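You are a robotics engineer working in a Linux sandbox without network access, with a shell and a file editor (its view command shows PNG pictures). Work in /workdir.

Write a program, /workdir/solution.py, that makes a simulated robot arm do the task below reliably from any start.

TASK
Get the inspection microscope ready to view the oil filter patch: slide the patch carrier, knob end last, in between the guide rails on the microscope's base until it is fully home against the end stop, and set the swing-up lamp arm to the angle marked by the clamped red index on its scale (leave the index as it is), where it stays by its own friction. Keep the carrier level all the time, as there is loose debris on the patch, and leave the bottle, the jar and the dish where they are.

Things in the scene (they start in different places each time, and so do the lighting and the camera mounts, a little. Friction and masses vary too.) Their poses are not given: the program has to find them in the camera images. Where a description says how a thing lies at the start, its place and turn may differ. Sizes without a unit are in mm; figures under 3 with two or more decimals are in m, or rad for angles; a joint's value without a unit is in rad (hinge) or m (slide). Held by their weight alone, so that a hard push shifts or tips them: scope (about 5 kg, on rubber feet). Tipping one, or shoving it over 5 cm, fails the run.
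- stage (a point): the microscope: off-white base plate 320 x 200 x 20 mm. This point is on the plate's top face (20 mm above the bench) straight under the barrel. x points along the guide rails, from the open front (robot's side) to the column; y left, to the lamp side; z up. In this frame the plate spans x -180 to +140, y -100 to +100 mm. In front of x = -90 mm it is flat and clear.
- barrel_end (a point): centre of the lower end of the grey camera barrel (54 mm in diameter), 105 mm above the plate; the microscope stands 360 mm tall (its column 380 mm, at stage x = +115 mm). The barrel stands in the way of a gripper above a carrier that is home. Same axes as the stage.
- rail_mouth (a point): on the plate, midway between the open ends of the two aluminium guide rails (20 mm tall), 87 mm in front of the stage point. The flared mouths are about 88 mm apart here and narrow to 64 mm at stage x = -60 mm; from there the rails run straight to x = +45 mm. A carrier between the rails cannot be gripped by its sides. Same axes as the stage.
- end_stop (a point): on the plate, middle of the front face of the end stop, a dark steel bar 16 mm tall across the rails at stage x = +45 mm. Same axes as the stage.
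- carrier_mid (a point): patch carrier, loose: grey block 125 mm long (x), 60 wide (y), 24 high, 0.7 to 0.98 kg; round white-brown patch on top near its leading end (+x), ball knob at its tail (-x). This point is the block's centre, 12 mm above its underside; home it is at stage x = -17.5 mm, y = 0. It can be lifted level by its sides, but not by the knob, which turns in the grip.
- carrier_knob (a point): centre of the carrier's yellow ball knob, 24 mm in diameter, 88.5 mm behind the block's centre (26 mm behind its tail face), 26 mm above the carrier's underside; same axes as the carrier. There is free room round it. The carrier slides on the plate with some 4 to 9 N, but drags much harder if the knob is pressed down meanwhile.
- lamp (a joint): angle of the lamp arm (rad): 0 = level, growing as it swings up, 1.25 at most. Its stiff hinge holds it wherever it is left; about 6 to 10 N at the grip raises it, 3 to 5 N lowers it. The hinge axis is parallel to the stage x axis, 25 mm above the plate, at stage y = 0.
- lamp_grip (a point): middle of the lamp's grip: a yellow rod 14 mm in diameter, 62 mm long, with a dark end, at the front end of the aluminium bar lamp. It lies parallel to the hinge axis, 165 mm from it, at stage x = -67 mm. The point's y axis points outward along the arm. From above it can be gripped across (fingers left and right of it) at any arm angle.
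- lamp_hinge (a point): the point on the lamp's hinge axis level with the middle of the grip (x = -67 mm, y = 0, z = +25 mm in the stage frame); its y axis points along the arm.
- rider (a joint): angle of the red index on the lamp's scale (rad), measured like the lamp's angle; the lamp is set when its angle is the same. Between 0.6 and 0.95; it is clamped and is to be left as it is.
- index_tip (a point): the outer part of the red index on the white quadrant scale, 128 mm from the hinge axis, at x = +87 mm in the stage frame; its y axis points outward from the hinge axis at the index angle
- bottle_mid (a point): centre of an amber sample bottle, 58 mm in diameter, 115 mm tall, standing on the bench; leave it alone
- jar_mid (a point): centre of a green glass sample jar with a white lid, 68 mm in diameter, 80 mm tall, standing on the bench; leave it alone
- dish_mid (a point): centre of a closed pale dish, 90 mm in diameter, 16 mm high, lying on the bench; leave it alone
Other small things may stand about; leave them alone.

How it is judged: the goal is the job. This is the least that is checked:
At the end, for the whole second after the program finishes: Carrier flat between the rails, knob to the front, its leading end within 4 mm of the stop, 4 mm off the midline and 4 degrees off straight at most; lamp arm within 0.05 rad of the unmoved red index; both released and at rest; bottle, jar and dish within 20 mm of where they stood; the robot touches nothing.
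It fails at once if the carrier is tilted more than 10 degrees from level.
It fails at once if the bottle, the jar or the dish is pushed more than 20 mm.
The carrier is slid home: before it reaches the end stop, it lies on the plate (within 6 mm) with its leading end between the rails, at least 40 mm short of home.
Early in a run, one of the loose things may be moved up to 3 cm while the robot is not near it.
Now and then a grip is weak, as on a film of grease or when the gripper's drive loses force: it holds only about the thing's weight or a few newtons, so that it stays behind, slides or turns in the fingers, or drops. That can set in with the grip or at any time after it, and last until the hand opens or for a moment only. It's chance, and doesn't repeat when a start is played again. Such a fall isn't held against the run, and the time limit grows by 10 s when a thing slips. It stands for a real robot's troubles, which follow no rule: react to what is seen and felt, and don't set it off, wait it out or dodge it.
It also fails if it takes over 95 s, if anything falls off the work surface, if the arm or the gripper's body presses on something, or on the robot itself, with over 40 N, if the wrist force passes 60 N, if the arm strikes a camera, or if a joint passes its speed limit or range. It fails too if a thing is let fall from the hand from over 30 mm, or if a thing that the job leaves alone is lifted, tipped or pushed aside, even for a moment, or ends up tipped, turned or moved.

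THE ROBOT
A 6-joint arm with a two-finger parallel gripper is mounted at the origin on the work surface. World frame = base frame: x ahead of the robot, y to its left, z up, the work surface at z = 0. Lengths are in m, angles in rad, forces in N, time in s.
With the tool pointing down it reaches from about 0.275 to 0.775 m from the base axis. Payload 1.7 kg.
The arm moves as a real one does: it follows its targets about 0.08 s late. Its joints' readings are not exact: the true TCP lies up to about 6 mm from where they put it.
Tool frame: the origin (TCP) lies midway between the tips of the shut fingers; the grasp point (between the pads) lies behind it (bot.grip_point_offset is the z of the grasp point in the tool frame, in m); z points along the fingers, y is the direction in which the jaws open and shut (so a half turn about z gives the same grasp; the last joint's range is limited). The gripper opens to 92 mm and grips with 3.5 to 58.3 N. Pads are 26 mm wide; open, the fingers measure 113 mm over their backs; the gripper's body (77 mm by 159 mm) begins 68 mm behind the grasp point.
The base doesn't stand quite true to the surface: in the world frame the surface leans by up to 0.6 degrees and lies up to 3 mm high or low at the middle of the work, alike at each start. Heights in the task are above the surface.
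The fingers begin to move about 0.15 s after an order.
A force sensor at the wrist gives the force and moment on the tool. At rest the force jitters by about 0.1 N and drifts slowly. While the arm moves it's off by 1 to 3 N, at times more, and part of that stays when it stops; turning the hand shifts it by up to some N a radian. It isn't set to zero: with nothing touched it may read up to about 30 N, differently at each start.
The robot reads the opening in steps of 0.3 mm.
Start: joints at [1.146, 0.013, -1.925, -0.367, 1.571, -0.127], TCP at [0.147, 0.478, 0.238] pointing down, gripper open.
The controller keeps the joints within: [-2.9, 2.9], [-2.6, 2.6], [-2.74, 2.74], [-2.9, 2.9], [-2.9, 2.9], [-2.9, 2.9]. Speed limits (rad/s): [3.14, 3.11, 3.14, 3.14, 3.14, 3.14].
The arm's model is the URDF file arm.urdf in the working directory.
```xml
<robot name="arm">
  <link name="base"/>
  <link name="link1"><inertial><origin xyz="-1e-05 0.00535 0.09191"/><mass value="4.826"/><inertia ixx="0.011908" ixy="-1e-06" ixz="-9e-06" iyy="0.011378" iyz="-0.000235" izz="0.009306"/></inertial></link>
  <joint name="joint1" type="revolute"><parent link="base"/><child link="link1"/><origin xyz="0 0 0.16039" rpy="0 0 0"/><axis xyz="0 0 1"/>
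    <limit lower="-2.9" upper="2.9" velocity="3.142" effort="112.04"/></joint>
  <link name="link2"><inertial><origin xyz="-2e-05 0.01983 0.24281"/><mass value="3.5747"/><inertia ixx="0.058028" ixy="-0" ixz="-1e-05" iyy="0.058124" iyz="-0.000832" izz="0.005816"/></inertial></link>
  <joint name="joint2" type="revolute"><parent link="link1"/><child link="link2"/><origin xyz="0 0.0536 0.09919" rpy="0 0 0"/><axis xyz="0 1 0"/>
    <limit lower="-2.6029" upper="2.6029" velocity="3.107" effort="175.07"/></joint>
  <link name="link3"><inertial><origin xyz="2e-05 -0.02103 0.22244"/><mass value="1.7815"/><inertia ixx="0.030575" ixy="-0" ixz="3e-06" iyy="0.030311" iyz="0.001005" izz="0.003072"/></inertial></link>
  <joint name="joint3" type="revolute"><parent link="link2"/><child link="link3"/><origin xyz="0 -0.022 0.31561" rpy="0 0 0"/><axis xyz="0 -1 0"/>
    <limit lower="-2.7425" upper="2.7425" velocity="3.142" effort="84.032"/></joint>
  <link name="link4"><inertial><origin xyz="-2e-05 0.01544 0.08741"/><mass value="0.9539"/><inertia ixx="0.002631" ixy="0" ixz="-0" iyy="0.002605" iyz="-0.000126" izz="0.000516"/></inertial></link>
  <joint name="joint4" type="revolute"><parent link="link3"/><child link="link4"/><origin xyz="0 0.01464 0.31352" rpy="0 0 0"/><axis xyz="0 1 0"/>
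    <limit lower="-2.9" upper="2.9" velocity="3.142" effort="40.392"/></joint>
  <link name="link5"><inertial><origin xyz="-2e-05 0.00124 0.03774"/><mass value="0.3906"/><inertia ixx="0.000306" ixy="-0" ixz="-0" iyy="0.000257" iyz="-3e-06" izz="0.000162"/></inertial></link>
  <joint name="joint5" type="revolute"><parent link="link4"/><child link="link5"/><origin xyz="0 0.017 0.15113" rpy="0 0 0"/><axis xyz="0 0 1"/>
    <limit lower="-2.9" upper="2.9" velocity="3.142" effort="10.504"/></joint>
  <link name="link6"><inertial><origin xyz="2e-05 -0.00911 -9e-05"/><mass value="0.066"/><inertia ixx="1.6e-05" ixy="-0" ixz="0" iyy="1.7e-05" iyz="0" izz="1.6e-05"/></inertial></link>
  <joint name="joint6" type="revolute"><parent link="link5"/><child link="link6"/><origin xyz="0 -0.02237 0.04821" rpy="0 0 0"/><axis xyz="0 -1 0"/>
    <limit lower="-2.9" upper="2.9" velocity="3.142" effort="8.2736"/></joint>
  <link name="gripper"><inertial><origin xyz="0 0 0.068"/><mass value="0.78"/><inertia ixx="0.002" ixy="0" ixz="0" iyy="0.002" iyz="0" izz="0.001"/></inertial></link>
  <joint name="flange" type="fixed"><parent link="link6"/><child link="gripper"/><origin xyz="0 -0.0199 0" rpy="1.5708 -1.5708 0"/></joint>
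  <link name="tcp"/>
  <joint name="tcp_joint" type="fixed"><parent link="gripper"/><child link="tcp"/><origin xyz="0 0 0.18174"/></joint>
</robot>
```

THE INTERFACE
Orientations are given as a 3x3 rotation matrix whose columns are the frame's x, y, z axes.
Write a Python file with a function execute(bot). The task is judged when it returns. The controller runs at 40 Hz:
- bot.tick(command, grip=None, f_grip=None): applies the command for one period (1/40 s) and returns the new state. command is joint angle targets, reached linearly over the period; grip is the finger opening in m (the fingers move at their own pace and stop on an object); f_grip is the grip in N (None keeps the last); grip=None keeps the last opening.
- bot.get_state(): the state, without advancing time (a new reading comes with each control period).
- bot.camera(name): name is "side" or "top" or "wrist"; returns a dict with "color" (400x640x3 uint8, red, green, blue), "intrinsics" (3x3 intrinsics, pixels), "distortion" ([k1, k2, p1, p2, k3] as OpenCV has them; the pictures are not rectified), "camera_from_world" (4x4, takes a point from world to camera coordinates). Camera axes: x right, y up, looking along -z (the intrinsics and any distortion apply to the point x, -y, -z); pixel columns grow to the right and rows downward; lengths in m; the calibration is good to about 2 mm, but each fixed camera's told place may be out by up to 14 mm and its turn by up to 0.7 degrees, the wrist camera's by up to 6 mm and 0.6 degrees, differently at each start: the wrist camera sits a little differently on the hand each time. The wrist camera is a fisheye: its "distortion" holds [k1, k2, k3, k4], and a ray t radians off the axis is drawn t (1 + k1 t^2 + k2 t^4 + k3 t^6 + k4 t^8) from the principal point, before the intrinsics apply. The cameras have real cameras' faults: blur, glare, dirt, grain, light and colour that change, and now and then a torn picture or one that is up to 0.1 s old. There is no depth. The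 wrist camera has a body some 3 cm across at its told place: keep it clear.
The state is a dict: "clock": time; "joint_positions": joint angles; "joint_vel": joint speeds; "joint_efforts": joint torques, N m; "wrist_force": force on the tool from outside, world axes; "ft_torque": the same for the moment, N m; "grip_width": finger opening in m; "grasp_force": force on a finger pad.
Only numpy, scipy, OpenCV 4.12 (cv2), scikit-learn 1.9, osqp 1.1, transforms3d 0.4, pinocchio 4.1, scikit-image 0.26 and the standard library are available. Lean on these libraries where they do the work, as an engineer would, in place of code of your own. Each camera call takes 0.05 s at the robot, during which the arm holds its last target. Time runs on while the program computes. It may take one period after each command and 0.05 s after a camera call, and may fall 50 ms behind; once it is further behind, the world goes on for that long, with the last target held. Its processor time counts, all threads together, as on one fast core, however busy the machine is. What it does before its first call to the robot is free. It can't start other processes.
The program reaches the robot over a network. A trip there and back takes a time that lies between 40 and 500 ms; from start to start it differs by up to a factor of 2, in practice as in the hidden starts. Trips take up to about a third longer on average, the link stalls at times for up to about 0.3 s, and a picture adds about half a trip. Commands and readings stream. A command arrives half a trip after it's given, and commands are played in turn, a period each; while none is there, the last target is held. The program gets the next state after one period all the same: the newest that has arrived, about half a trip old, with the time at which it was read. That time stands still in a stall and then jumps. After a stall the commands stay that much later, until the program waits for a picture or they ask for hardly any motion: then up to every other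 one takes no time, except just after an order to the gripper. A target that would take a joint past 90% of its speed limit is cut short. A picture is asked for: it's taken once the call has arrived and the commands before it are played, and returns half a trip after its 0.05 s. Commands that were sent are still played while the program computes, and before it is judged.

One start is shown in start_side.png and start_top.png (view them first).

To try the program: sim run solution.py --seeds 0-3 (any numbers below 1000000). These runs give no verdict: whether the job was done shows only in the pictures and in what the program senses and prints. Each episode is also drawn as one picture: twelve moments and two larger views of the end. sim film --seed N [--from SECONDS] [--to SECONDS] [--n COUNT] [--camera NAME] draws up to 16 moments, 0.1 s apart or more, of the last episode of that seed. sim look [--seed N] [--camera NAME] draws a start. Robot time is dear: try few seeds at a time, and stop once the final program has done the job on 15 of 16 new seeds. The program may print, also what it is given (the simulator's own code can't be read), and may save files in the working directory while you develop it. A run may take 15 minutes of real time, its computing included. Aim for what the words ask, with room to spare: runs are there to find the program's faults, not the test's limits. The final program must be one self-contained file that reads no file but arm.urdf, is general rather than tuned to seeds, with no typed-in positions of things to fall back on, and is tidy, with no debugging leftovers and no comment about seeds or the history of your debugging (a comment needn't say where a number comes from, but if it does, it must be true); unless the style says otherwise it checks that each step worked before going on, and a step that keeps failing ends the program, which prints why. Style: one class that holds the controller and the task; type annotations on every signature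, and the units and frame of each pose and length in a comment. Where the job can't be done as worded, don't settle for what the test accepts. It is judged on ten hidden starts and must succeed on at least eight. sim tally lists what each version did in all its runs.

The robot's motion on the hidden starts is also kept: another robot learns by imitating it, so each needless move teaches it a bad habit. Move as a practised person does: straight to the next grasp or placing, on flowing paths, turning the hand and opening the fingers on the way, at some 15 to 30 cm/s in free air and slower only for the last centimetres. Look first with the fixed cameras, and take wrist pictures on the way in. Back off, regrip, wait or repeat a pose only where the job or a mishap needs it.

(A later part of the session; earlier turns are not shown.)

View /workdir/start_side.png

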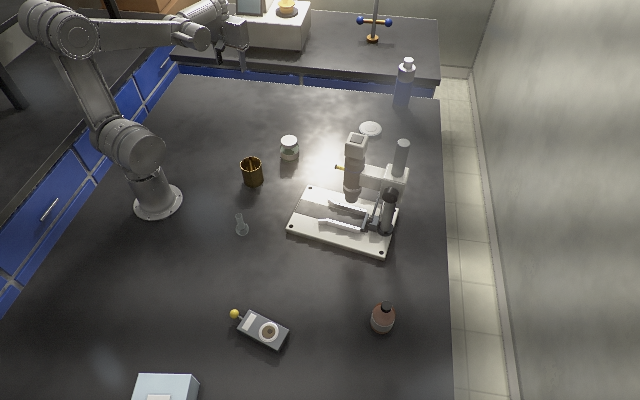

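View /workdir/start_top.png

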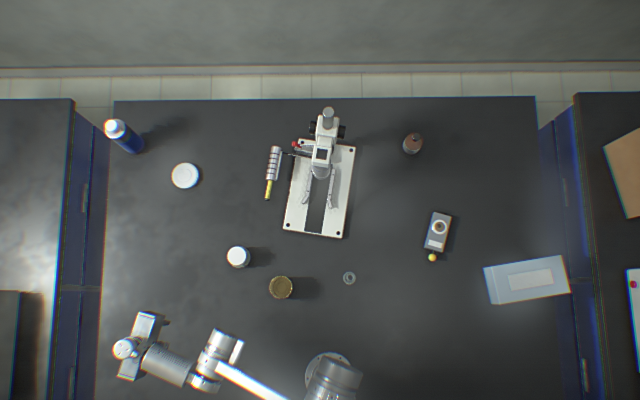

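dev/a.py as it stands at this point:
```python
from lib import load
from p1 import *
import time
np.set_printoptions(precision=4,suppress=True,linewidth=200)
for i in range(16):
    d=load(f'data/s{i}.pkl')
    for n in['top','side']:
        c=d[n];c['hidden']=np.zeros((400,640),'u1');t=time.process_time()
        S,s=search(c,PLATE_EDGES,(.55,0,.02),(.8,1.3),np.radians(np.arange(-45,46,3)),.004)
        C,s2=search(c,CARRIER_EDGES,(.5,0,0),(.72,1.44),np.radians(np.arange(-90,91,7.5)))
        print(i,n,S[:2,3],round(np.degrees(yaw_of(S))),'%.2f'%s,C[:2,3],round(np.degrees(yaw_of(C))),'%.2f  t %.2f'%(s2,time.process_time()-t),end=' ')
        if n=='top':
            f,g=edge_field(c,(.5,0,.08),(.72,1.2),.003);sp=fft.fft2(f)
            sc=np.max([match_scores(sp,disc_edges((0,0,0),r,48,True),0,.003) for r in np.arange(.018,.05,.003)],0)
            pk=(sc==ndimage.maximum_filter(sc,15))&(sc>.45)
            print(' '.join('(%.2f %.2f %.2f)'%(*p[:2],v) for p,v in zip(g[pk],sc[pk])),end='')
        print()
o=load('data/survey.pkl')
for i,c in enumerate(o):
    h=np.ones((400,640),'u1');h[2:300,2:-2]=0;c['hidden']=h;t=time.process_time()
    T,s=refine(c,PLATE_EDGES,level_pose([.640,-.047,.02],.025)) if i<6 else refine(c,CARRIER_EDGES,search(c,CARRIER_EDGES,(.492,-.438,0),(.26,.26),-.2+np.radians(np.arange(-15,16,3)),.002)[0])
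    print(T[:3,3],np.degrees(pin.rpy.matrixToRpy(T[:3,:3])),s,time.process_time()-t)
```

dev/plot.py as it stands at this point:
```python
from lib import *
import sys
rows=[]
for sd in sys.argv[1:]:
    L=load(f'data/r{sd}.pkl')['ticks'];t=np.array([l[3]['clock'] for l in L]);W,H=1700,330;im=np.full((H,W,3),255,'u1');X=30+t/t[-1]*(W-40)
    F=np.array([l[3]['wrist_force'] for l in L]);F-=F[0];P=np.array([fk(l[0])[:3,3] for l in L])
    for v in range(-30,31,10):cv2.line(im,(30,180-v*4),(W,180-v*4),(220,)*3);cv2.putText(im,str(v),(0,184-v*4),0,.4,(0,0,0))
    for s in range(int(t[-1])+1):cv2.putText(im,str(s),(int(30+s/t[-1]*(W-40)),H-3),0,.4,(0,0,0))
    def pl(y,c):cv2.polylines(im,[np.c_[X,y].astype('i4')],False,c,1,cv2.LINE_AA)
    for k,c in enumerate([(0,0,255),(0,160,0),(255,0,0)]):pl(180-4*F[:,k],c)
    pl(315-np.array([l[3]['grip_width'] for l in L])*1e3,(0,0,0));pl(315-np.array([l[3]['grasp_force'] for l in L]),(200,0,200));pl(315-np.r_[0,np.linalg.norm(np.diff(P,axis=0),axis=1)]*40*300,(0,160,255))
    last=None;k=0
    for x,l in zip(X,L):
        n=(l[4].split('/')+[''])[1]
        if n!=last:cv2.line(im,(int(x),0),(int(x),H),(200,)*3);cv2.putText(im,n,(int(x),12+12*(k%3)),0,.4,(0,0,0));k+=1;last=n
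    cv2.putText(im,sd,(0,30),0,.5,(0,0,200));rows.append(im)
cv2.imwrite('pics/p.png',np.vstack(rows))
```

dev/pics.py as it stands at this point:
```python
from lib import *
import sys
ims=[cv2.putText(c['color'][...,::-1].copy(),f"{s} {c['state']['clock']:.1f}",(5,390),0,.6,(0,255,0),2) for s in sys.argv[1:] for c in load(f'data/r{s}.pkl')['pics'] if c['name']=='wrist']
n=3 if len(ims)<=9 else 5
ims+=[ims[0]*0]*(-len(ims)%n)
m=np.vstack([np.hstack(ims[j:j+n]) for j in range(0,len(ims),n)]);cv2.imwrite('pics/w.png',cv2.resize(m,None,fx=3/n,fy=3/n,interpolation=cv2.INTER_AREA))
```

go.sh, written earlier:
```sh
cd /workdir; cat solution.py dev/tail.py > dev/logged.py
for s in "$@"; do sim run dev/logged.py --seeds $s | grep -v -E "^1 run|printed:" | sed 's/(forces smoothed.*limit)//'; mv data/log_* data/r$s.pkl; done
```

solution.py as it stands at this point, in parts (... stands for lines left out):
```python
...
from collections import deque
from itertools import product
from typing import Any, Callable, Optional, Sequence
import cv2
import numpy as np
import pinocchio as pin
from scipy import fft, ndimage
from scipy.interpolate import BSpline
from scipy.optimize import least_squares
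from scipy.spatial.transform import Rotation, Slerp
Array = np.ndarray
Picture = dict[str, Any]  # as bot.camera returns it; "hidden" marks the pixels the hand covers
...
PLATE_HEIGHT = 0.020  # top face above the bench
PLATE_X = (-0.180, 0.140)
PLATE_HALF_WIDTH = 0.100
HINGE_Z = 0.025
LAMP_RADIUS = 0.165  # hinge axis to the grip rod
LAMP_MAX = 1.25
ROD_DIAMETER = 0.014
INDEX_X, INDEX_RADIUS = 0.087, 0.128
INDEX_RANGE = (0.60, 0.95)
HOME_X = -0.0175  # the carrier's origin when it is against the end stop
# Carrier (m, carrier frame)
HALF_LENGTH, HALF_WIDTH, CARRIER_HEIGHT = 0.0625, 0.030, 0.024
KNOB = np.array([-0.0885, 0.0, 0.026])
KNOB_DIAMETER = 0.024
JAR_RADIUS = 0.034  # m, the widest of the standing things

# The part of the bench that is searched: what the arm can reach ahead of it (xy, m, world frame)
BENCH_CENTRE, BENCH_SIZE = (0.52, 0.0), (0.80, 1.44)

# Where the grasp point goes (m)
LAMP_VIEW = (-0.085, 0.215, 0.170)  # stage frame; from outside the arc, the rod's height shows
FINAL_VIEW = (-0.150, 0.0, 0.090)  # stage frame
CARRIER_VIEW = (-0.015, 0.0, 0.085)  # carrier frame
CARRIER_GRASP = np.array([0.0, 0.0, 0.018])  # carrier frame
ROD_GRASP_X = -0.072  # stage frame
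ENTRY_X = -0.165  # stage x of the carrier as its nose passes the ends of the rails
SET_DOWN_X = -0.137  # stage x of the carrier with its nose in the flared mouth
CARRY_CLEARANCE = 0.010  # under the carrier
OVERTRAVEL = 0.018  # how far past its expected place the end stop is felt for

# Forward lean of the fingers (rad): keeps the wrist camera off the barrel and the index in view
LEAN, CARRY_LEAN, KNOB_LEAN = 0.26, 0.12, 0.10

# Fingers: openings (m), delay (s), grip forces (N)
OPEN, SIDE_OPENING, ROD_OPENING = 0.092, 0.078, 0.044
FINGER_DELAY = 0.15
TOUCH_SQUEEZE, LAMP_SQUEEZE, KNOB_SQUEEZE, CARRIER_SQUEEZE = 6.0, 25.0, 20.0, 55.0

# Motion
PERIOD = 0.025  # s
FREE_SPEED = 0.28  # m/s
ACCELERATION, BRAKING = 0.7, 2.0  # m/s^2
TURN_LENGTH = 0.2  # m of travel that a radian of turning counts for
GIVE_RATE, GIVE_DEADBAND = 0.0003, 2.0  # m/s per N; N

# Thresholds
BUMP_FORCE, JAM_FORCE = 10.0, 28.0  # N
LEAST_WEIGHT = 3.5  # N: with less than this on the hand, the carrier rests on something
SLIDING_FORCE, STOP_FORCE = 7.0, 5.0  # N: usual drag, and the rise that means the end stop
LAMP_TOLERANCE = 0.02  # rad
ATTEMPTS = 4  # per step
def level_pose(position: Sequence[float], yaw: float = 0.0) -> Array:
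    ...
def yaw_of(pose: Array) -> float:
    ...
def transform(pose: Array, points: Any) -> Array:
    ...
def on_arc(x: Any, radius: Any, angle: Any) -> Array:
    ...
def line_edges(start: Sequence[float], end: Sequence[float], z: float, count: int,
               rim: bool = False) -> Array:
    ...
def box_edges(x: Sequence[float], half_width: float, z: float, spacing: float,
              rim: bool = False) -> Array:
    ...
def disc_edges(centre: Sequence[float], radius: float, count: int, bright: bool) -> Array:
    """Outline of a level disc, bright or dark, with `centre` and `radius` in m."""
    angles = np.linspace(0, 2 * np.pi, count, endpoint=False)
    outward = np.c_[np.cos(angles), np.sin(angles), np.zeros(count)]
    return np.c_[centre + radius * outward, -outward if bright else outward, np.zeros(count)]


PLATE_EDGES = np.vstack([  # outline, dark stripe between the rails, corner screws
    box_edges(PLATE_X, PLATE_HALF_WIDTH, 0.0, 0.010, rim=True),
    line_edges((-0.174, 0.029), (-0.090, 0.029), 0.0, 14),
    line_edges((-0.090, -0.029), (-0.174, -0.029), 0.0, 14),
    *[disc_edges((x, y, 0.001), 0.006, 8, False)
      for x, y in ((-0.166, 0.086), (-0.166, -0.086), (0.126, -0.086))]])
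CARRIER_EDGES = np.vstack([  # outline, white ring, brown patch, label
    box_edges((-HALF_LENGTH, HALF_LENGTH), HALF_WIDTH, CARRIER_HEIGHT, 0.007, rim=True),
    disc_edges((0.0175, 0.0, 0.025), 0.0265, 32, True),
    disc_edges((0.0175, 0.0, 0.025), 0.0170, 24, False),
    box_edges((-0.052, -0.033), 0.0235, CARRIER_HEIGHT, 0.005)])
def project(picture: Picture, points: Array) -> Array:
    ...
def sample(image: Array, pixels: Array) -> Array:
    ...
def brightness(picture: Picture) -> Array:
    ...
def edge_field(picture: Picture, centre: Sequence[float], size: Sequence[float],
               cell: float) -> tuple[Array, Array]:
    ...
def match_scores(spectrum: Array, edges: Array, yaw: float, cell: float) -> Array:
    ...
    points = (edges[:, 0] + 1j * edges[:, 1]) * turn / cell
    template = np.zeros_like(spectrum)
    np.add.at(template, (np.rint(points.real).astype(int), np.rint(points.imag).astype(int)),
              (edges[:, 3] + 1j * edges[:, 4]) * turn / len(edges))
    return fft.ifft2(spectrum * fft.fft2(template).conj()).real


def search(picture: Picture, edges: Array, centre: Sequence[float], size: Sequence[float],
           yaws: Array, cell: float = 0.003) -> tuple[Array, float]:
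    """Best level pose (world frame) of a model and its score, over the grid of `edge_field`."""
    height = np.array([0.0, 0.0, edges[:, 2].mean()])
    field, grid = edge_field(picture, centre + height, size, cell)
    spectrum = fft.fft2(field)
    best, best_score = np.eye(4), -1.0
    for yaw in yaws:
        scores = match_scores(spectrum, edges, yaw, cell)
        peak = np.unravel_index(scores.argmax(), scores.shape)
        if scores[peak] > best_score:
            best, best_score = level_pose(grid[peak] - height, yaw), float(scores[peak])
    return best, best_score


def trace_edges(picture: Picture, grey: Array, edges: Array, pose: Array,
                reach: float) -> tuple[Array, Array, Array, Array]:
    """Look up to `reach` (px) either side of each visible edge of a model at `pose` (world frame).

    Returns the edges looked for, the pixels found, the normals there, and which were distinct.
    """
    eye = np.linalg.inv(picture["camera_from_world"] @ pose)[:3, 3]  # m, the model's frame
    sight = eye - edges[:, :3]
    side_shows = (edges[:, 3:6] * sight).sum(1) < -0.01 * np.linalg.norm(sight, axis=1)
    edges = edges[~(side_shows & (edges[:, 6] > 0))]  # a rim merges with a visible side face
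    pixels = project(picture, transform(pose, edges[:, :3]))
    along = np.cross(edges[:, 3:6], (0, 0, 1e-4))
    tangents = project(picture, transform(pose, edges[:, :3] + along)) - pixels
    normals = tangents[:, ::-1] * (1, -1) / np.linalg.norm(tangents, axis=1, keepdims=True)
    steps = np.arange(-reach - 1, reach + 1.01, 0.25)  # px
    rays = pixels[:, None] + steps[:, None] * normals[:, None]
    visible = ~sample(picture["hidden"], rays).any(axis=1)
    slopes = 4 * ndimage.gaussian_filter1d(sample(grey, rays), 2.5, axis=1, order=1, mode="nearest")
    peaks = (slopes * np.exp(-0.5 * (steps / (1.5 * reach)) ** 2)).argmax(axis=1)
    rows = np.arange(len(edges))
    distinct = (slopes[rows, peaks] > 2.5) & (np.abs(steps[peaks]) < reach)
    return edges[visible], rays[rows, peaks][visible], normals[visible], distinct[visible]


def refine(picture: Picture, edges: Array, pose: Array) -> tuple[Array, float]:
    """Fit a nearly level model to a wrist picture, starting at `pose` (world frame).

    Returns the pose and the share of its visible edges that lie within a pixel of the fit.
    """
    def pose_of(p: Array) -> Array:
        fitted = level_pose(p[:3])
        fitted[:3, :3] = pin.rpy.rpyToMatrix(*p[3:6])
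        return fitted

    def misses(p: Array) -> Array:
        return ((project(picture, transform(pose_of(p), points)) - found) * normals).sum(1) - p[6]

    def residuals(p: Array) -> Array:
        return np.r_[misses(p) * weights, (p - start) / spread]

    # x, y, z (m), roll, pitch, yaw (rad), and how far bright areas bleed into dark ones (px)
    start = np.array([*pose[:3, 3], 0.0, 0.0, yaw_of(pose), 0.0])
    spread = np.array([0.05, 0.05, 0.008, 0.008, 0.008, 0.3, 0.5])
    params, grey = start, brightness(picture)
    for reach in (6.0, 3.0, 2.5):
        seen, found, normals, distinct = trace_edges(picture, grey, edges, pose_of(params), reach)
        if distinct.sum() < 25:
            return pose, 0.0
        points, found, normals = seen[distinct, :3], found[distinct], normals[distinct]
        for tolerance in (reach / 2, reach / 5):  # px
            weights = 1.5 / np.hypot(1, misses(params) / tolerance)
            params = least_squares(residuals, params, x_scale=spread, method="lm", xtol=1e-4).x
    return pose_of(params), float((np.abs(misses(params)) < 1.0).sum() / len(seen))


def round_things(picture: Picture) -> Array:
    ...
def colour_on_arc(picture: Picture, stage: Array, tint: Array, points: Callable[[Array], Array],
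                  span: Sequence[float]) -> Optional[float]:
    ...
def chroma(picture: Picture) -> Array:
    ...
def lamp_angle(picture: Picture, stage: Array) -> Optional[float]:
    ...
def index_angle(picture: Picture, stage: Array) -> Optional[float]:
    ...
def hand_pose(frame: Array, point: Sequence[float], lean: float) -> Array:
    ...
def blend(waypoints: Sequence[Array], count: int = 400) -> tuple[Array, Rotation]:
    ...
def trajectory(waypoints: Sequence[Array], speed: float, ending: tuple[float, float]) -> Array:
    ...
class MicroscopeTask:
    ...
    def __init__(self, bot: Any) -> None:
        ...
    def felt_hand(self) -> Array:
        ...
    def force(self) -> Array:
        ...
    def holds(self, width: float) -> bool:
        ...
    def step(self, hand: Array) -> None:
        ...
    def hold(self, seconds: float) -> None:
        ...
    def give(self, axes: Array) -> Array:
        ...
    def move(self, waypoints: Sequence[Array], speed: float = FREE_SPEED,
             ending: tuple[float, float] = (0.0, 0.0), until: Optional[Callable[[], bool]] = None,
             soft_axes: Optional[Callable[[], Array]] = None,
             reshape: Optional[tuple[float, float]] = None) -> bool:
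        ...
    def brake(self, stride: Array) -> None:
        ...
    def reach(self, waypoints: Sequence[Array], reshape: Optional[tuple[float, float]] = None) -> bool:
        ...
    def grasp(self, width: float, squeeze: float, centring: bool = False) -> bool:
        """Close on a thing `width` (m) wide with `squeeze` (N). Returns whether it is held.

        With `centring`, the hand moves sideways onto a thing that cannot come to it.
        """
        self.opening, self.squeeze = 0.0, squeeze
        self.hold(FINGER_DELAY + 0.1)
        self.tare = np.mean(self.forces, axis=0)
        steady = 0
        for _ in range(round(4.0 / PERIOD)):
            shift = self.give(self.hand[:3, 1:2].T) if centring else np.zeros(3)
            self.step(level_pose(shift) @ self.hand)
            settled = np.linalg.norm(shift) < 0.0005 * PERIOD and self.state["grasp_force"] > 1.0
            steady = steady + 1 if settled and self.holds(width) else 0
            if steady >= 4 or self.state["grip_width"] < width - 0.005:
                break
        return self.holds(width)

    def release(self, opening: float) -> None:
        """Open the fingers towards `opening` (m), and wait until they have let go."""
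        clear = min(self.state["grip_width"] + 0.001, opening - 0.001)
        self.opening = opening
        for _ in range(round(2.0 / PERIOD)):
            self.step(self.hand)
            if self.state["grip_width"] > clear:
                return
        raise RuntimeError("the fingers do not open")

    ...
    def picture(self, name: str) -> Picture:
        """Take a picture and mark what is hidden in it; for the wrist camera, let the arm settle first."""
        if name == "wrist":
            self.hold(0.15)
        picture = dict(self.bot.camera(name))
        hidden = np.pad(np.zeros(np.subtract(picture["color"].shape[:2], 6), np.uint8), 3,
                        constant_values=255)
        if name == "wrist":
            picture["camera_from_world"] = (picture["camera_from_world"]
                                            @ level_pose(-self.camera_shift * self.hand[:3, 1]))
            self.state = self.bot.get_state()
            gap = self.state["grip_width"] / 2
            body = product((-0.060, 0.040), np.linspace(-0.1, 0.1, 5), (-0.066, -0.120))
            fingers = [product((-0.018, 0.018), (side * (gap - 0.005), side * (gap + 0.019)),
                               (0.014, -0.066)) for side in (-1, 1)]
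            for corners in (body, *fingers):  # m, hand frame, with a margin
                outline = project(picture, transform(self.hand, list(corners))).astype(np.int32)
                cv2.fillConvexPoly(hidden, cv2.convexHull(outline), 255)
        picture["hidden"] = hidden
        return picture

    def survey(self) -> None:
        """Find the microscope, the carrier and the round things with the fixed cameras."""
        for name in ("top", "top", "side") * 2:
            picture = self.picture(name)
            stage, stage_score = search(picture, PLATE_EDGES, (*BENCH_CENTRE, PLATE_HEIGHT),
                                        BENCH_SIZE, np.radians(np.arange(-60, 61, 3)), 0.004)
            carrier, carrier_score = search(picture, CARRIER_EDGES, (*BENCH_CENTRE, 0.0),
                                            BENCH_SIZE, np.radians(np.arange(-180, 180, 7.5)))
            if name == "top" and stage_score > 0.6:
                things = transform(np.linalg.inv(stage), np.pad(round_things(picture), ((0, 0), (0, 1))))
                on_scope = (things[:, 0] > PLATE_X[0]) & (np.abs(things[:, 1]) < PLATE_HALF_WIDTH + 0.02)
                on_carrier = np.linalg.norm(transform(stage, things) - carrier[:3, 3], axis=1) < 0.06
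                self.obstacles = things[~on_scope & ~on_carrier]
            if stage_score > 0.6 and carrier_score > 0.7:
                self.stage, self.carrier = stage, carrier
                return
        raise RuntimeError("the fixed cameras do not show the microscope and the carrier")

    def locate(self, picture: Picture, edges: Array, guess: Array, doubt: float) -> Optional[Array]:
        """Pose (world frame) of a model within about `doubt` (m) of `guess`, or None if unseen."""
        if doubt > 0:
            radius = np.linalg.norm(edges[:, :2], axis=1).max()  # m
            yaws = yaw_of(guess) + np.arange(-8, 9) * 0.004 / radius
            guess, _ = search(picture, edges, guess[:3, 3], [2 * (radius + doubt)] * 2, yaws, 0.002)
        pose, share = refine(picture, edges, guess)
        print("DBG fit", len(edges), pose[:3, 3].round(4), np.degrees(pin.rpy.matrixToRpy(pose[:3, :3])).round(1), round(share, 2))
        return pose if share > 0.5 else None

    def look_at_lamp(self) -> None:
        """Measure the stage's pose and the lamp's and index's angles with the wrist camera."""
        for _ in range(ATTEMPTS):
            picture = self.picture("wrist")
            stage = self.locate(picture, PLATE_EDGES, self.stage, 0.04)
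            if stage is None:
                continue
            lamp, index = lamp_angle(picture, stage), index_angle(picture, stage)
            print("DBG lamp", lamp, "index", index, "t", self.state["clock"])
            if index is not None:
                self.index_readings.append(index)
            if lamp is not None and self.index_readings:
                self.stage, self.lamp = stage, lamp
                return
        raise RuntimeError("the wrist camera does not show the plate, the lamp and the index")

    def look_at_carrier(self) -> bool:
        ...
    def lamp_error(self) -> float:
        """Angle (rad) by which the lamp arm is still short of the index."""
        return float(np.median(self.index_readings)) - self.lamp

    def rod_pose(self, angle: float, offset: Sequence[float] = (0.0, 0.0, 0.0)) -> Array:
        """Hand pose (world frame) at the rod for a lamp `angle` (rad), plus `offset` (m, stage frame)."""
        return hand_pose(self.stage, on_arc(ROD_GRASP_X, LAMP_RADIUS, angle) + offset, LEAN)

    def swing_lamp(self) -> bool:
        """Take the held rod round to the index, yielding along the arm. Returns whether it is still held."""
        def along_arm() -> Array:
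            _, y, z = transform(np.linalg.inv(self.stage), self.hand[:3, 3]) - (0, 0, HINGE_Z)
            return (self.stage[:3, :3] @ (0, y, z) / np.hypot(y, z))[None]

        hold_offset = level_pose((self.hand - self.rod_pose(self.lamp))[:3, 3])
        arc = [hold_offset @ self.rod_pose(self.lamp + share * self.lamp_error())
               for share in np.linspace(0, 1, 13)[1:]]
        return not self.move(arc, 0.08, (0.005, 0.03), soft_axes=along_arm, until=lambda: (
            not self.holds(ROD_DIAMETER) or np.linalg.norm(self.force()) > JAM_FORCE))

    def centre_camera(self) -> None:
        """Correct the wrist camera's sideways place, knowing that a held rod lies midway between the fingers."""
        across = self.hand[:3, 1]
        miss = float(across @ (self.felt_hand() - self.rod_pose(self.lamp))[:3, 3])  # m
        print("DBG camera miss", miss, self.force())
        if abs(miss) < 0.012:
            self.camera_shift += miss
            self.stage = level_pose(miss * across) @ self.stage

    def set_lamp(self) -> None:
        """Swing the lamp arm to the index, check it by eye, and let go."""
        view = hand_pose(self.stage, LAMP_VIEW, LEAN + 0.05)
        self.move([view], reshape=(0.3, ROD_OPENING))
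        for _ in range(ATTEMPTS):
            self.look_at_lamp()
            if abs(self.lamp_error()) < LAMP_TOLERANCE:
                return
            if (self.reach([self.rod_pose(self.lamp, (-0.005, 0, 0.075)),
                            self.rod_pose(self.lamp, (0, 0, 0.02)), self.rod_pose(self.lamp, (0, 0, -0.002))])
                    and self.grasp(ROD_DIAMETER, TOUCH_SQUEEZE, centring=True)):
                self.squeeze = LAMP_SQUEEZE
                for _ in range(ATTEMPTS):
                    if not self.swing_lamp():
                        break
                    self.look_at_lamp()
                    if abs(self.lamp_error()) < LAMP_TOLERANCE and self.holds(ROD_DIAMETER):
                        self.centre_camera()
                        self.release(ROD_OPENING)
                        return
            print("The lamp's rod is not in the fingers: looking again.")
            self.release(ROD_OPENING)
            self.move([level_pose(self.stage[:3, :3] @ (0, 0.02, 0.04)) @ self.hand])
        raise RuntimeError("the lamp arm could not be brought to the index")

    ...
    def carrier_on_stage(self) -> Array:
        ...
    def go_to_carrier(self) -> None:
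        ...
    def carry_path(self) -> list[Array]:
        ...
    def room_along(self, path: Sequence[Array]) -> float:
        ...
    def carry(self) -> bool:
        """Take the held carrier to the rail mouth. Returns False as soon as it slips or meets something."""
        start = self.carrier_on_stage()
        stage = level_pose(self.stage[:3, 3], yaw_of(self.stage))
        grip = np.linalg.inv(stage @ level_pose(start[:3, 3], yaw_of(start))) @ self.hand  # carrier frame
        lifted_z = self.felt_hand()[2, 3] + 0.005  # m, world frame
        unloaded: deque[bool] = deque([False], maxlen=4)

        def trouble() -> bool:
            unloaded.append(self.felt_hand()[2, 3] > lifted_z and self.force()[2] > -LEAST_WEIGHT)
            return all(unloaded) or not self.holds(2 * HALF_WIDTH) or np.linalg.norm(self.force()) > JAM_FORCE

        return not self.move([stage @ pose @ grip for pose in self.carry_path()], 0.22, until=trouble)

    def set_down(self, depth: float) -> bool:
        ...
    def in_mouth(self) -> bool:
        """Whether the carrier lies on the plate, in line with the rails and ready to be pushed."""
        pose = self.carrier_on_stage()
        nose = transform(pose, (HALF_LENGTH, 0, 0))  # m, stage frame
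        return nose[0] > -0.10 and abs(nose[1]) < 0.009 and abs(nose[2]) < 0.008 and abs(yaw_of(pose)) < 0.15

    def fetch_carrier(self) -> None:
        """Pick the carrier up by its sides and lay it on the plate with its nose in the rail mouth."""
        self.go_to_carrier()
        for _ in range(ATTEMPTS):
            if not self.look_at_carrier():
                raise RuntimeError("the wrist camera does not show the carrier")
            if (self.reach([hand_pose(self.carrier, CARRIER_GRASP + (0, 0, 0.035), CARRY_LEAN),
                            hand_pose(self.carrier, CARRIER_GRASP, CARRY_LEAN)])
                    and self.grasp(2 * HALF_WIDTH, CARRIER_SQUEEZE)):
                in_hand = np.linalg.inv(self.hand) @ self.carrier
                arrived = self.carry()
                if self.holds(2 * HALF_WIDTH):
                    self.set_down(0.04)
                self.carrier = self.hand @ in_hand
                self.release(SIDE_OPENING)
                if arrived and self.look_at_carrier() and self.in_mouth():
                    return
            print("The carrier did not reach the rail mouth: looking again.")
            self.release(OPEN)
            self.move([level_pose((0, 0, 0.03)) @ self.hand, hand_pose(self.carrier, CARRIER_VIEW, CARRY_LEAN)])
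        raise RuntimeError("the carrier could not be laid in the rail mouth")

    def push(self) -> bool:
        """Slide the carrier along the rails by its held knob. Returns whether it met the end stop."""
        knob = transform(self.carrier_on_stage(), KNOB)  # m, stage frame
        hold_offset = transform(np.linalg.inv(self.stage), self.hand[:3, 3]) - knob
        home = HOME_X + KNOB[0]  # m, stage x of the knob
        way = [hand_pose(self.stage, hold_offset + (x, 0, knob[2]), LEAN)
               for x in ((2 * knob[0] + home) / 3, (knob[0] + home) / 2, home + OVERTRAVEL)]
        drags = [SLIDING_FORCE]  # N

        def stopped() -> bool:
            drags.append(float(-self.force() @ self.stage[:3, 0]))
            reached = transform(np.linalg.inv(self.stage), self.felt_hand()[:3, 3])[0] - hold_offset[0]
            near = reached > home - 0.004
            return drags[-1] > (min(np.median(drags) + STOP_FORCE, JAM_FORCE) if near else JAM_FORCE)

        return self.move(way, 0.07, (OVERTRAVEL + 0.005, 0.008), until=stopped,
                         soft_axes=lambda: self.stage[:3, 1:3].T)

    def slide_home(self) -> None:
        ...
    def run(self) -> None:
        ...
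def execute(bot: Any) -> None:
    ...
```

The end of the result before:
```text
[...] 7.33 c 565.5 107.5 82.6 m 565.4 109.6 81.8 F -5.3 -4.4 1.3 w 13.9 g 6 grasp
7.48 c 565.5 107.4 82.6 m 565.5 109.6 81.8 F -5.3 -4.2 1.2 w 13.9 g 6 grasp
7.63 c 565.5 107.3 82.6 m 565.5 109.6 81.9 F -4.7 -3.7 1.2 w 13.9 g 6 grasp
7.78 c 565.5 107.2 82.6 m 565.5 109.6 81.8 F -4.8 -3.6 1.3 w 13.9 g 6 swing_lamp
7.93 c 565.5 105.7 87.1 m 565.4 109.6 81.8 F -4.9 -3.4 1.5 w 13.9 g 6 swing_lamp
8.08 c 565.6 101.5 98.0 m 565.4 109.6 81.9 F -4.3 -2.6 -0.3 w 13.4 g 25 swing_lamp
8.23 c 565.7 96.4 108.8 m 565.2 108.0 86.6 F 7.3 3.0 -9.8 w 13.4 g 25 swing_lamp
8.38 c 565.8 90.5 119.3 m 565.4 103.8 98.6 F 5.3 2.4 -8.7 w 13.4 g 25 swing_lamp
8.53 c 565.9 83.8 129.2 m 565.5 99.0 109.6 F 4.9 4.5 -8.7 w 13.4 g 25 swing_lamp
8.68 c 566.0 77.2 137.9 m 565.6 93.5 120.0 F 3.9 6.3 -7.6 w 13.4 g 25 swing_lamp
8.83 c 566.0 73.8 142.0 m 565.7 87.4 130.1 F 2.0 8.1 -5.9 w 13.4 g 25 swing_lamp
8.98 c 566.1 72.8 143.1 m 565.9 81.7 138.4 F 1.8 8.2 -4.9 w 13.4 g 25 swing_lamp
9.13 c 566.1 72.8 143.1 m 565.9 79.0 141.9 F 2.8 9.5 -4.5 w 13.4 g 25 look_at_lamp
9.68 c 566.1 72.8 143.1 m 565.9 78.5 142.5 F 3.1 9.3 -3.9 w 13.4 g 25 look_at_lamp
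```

```bash
cd /workdir; cat > dev/ed.py <<'E'
def edit(*pairs):
    s=open('/workdir/solution.py').read()
    for p in pairs:
        if len(p)==2:
            assert s.count(p[0])==1,(s.count(p[0]),p[0]); s=s.replace(*p)
        else:
            assert s.count(p[0])==1,(s.count(p[0]),p[0]); i=s.index(p[0]); j=s.index(p[1],i); s=s[:i]+p[2]+s[j:]
    open('/workdir/solution.py','w').write(s)
E
cat > dev/e.py <<'E'
from ed import edit
edit(
('def search(','def trace_edges','''def search(picture: Picture, edges: Array, centre: Sequence[float], span: Sequence[float],
           yaws: Array, cell: float) -> tuple[Array, float]:
    """Best level pose (world frame) of a model, and its score, among the headings `yaws` (rad).

    Its origin is sought in a box `span` (xy, m) about `centre` (m, world frame), every `cell` (m).
    """
    height = np.array([0.0, 0.0, edges[:, 2].mean()])
    size = np.add(span, 2 * np.linalg.norm(edges[:, :2], axis=1).max())
    field, grid = edge_field(picture, centre + height, size, cell)
    inside = (np.abs(grid - centre)[..., :2] <= np.divide(span, 2)).all(axis=-1)
    spectrum = fft.fft2(field)
    best, best_score = np.eye(4), -1.0
    for yaw in yaws:
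        scores = match_scores(spectrum, edges, yaw, cell) * inside
        peak = np.unravel_index(scores.argmax(), scores.shape)
        if scores[peak] > best_score:
            best, best_score = level_pose(grid[peak] - height, yaw), float(scores[peak])
    return best, best_score


'''),
('def refine(','    Returns the pose and the share','''def refine(picture: Picture, edges: Array, pose: Array, doubt: float) -> tuple[Array, float]:
    """Fit a nearly level model to a wrist picture, from a `pose` (world frame) good to `doubt` (m).

'''),
('np.array([0.05, 0.05, 0.008, 0.008, 0.008, 0.3, 0.5])','np.array([doubt, doubt, min(doubt, 0.005), 0.008, 0.008, 4 * doubt, 0.4])'),
('for x, y in ((-0.166, 0.086), (-0.166, -0.086), (0.126, -0.086))]])','for x, y in product((-0.166, 0.126), (-0.086, 0.086))],\n    *[disc_edges((x, y, 0.0205), 0.0025, 4, False)\n      for x, y in product((-0.045, 0.027), (-0.037, 0.037))]])'),
('corner screws','corner screws, rail screws'),
('np.arange(-180, 180, 7.5)))','np.arange(-180, 180, 7.5)), 0.003)'),
('(0.52, 0.0), (0.80, 1.44)','(0.52, 0.0), (0.60, 1.30)'),
('        if doubt > 0:\n','        if doubt > 0.005:\n'),
('[2 * (radius + doubt)] * 2','[2 * doubt] * 2'),
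('refine(picture, edges, guess)','refine(picture, edges, guess, doubt)'),
('transform(self.hand, list(corners))','transform(self.felt_hand(), list(corners))'),
('LAMP_VIEW = (-0.085, 0.215, 0.170)','LAMP_VIEW = (-0.130, 0.220, 0.180)'),
('LEAN + 0.05','VIEW_LEAN'),
('LEAN, CARRY_LEAN, KNOB_LEAN = 0.26,','VIEW_LEAN, LEAN, CARRY_LEAN, KNOB_LEAN = 0.38, 0.26,'),
('0.0003, 2.0','0.0008, 2.0'),('= 6.0, 25.0','= 8.0, 25.0'),
('''    def look_at_lamp(self) -> None:
        """Measure the stage's pose and the lamp's and index's angles with the wrist camera."""''','''    def look_at_lamp(self, doubt: float) -> None:
        """Measure the lamp's and index's angles, and the stage's pose, so far known to `doubt` (m)."""'''),
('self.stage, 0.04)','self.stage, doubt)'),
('''            self.look_at_lamp()
            if abs(self.lamp_error()) < LAMP_TOLERANCE:''','''            self.look_at_lamp(0.05)
            if abs(self.lamp_error()) < LAMP_TOLERANCE:'''),
('''                    self.look_at_lamp()''','''                    self.look_at_lamp(0.002)'''),
('self.look_at_lamp()','self.look_at_lamp(0.004)'),
('self.move([level_pose(self.stage[:3, :3] @ (0, 0.02, 0.04)) @ self.hand])','self.move([level_pose((0, 0, 0.04)) @ self.hand, view])'),
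('            settled = ','        return self.holds(width)','''            closed = self.state["grip_width"] < width + 0.001 and self.state["grasp_force"] > 0.5
            steady = steady + 1 if closed else 0
            if steady >= 4 or self.state["grip_width"] < width - 0.005:
                break
'''),
('range(round(4.0 / PERIOD))','range(round(2.0 / PERIOD))'),
('''(m), and wait until they have let go."""''','''(m), easing off the arm's push, and wait until they let go."""'''),
('''        for _ in range(round(2.0 / PERIOD)):
            self.step(self.hand)
''','''        strain = (self.felt_hand() - self.hand)[:3, 3]  # m, world frame
        for count in range(round(2.0 / PERIOD)):
            self.step(level_pose(strain / 8 * (count < 6)) @ self.hand)
'''),
('    def swing_lamp','    def centre_camera','''    def swing_lamp(self) -> bool:
        """Take the held rod round to the index, yielding along the arm. Returns whether it is still held."""
        hold_offset = level_pose((self.felt_hand() - self.rod_pose(self.lamp))[:3, 3])
        to_stage = np.linalg.inv(hold_offset @ self.stage)
        goal, sense = self.lamp + self.lamp_error(), np.sign(self.lamp_error())

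        def felt_angle() -> float:
            _, y, z = transform(to_stage, self.felt_hand()[:3, 3])  # m, stage frame
            return float(np.arctan2(z - HINGE_Z, y))

        def along_arm() -> Array:
            return (self.stage[:3, 1:3] @ (np.cos(felt_angle()), np.sin(felt_angle())))[None]

        def done() -> bool:
            return (sense * (goal - felt_angle()) * LAMP_RADIUS < SWING_CREEP * REACTION_TIME
                    or not self.holds(ROD_DIAMETER) or np.linalg.norm(self.force()) > JAM_FORCE)

        # The arm lags its target under load, so aim past the index and stop on the joint readings.
        beyond = 0.06  # rad
        arc = [hold_offset @ self.rod_pose(angle)
               for angle in np.linspace(self.lamp, goal + sense * beyond, 9)[1:]]
        self.move(arc, 0.09, (beyond * LAMP_RADIUS + 0.002, SWING_CREEP), done, along_arm)
        return self.holds(ROD_DIAMETER)

'''),
('TURN_LENGTH = 0.2','SWING_CREEP = 0.015  # m/s, of the rod as it nears the index\nREACTION_TIME = 0.28  # s for which the arm runs on after a reading that stops it\nTURN_LENGTH = 0.2'),
('@ self.hand  # carrier frame','@ self.felt_hand()  # carrier frame'),
('in_hand = np.linalg.inv(self.hand)','in_hand = np.linalg.inv(self.felt_hand())'),
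('self.carrier = self.hand @ in_hand','self.carrier = self.felt_hand() @ in_hand'),
('self.stage), self.hand[:3, 3]) - knob','self.stage), self.felt_hand()[:3, 3]) - knob'),
('''        return nose[0] >''','''        print("DBG nose", nose.round(4), yaw_of(pose))
        return nose[0] >'''),
)
E
python dev/e.py;  bash dev/go.sh 3; python dev/plot.py 3; python dev/pics.py 3
```

View /workdir/pics/p.png

View /workdir/pics/w.png

```text
seed 3: ran (42.41 s, 0.4 s of it while the program computed)
  peaks : {'wrist_N': 29.99, 'joint_speed': 0.26}
    DBG fit 180 [ 0.6391 -0.0488  0.017 ] [ 0.5 -0.4  1.5] 0.71
    DBG lamp 0.23900000000000038 index 0.7070000000000002 t 3.1667
    DBG fit 180 [ 0.6387 -0.0482  0.0191] [ 0.5 -0.5  1.3] 0.64
    DBG lamp 0.7130000000000009 index 0.7460000000000002 t 7.05
    DBG camera miss 0.000291836931150457 [ 4.43654513  6.24282693 -6.50475425]
    DBG fit 136 [ 0.5099 -0.4343  0.0034] [  0.   -0.1 -13.6] 0.76
    DBG bow 0.0 -0.034
    DBG fit 136 [0.5826 0.0101 0.0186] [ 0.  -0.2  1. ] 0.22
    DBG fit 136 [0.5827 0.0105 0.0176] [ 0.  -0.3  1. ] 0.2
    DBG fit 136 [0.5825 0.0102 0.0182] [ 0.  -0.2  1.1] 0.21
    The carrier did not reach the rail mouth: looking again.
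    DBG fit 136 [ 0.5027 -0.0521  0.0163] [ 0.1 -0.2  1. ] 0.74
    DBG fit 136 [0.581  0.0102 0.018 ] [-0.  -0.4  0.8] 0.22
    DBG fit 136 [0.5821 0.0128 0.012 ] [0.  0.2 1.4] 0.23
    DBG fit 136 [0.5816 0.013  0.0113] [0.1 0.1 1.3] 0.23
    The carrier did not reach the rail mouth: looking again.
    DBG fit 136 [ 0.5036 -0.0522  0.0169] [ 0.1 -0.2  1.3] 0.68
    DBG fit 136 [0.582  0.0124 0.0129] [ 0.  -0.1  1.2] 0.23
    DBG fit 136 [0.5815 0.0136 0.0096] [0.1 0.1 1.3] 0.23
    DBG fit 136 [ 0.5035 -0.0521  0.0203] [ 0.1 -0.   2. ] 0.66
    DBG nose [-0.0728  0.0003  0.0019] 0.011209651993644591
    DBG push True
    DBG fit 180 [ 0.6391 -0.0482  0.0213] [ 0.9 -0.1  1.3] 0.91
    DBG lamp None index None t 39.4667
    DBG fit 180 [ 0.6392 -0.0482  0.0212] [ 0.9 -0.1  1.3] 0.94
    DBG lamp None index None t 39.9583
    DBG fit 180 [ 0.6392 -0.0482  0.0212] [ 0.9 -0.1  1.3] 0.92
    DBG lamp None index None t 40.4417
    DBG fit 180 [ 0.6392 -0.0482  0.0212] [ 0.9 -0.1  1.3] 0.92
    DBG lamp None index None t 40.925
    Stopped: the wrist camera does not show the plate, the lamp and the index.
seed 3 drawn, picture: /workdir/pics/film_20_3.png
```

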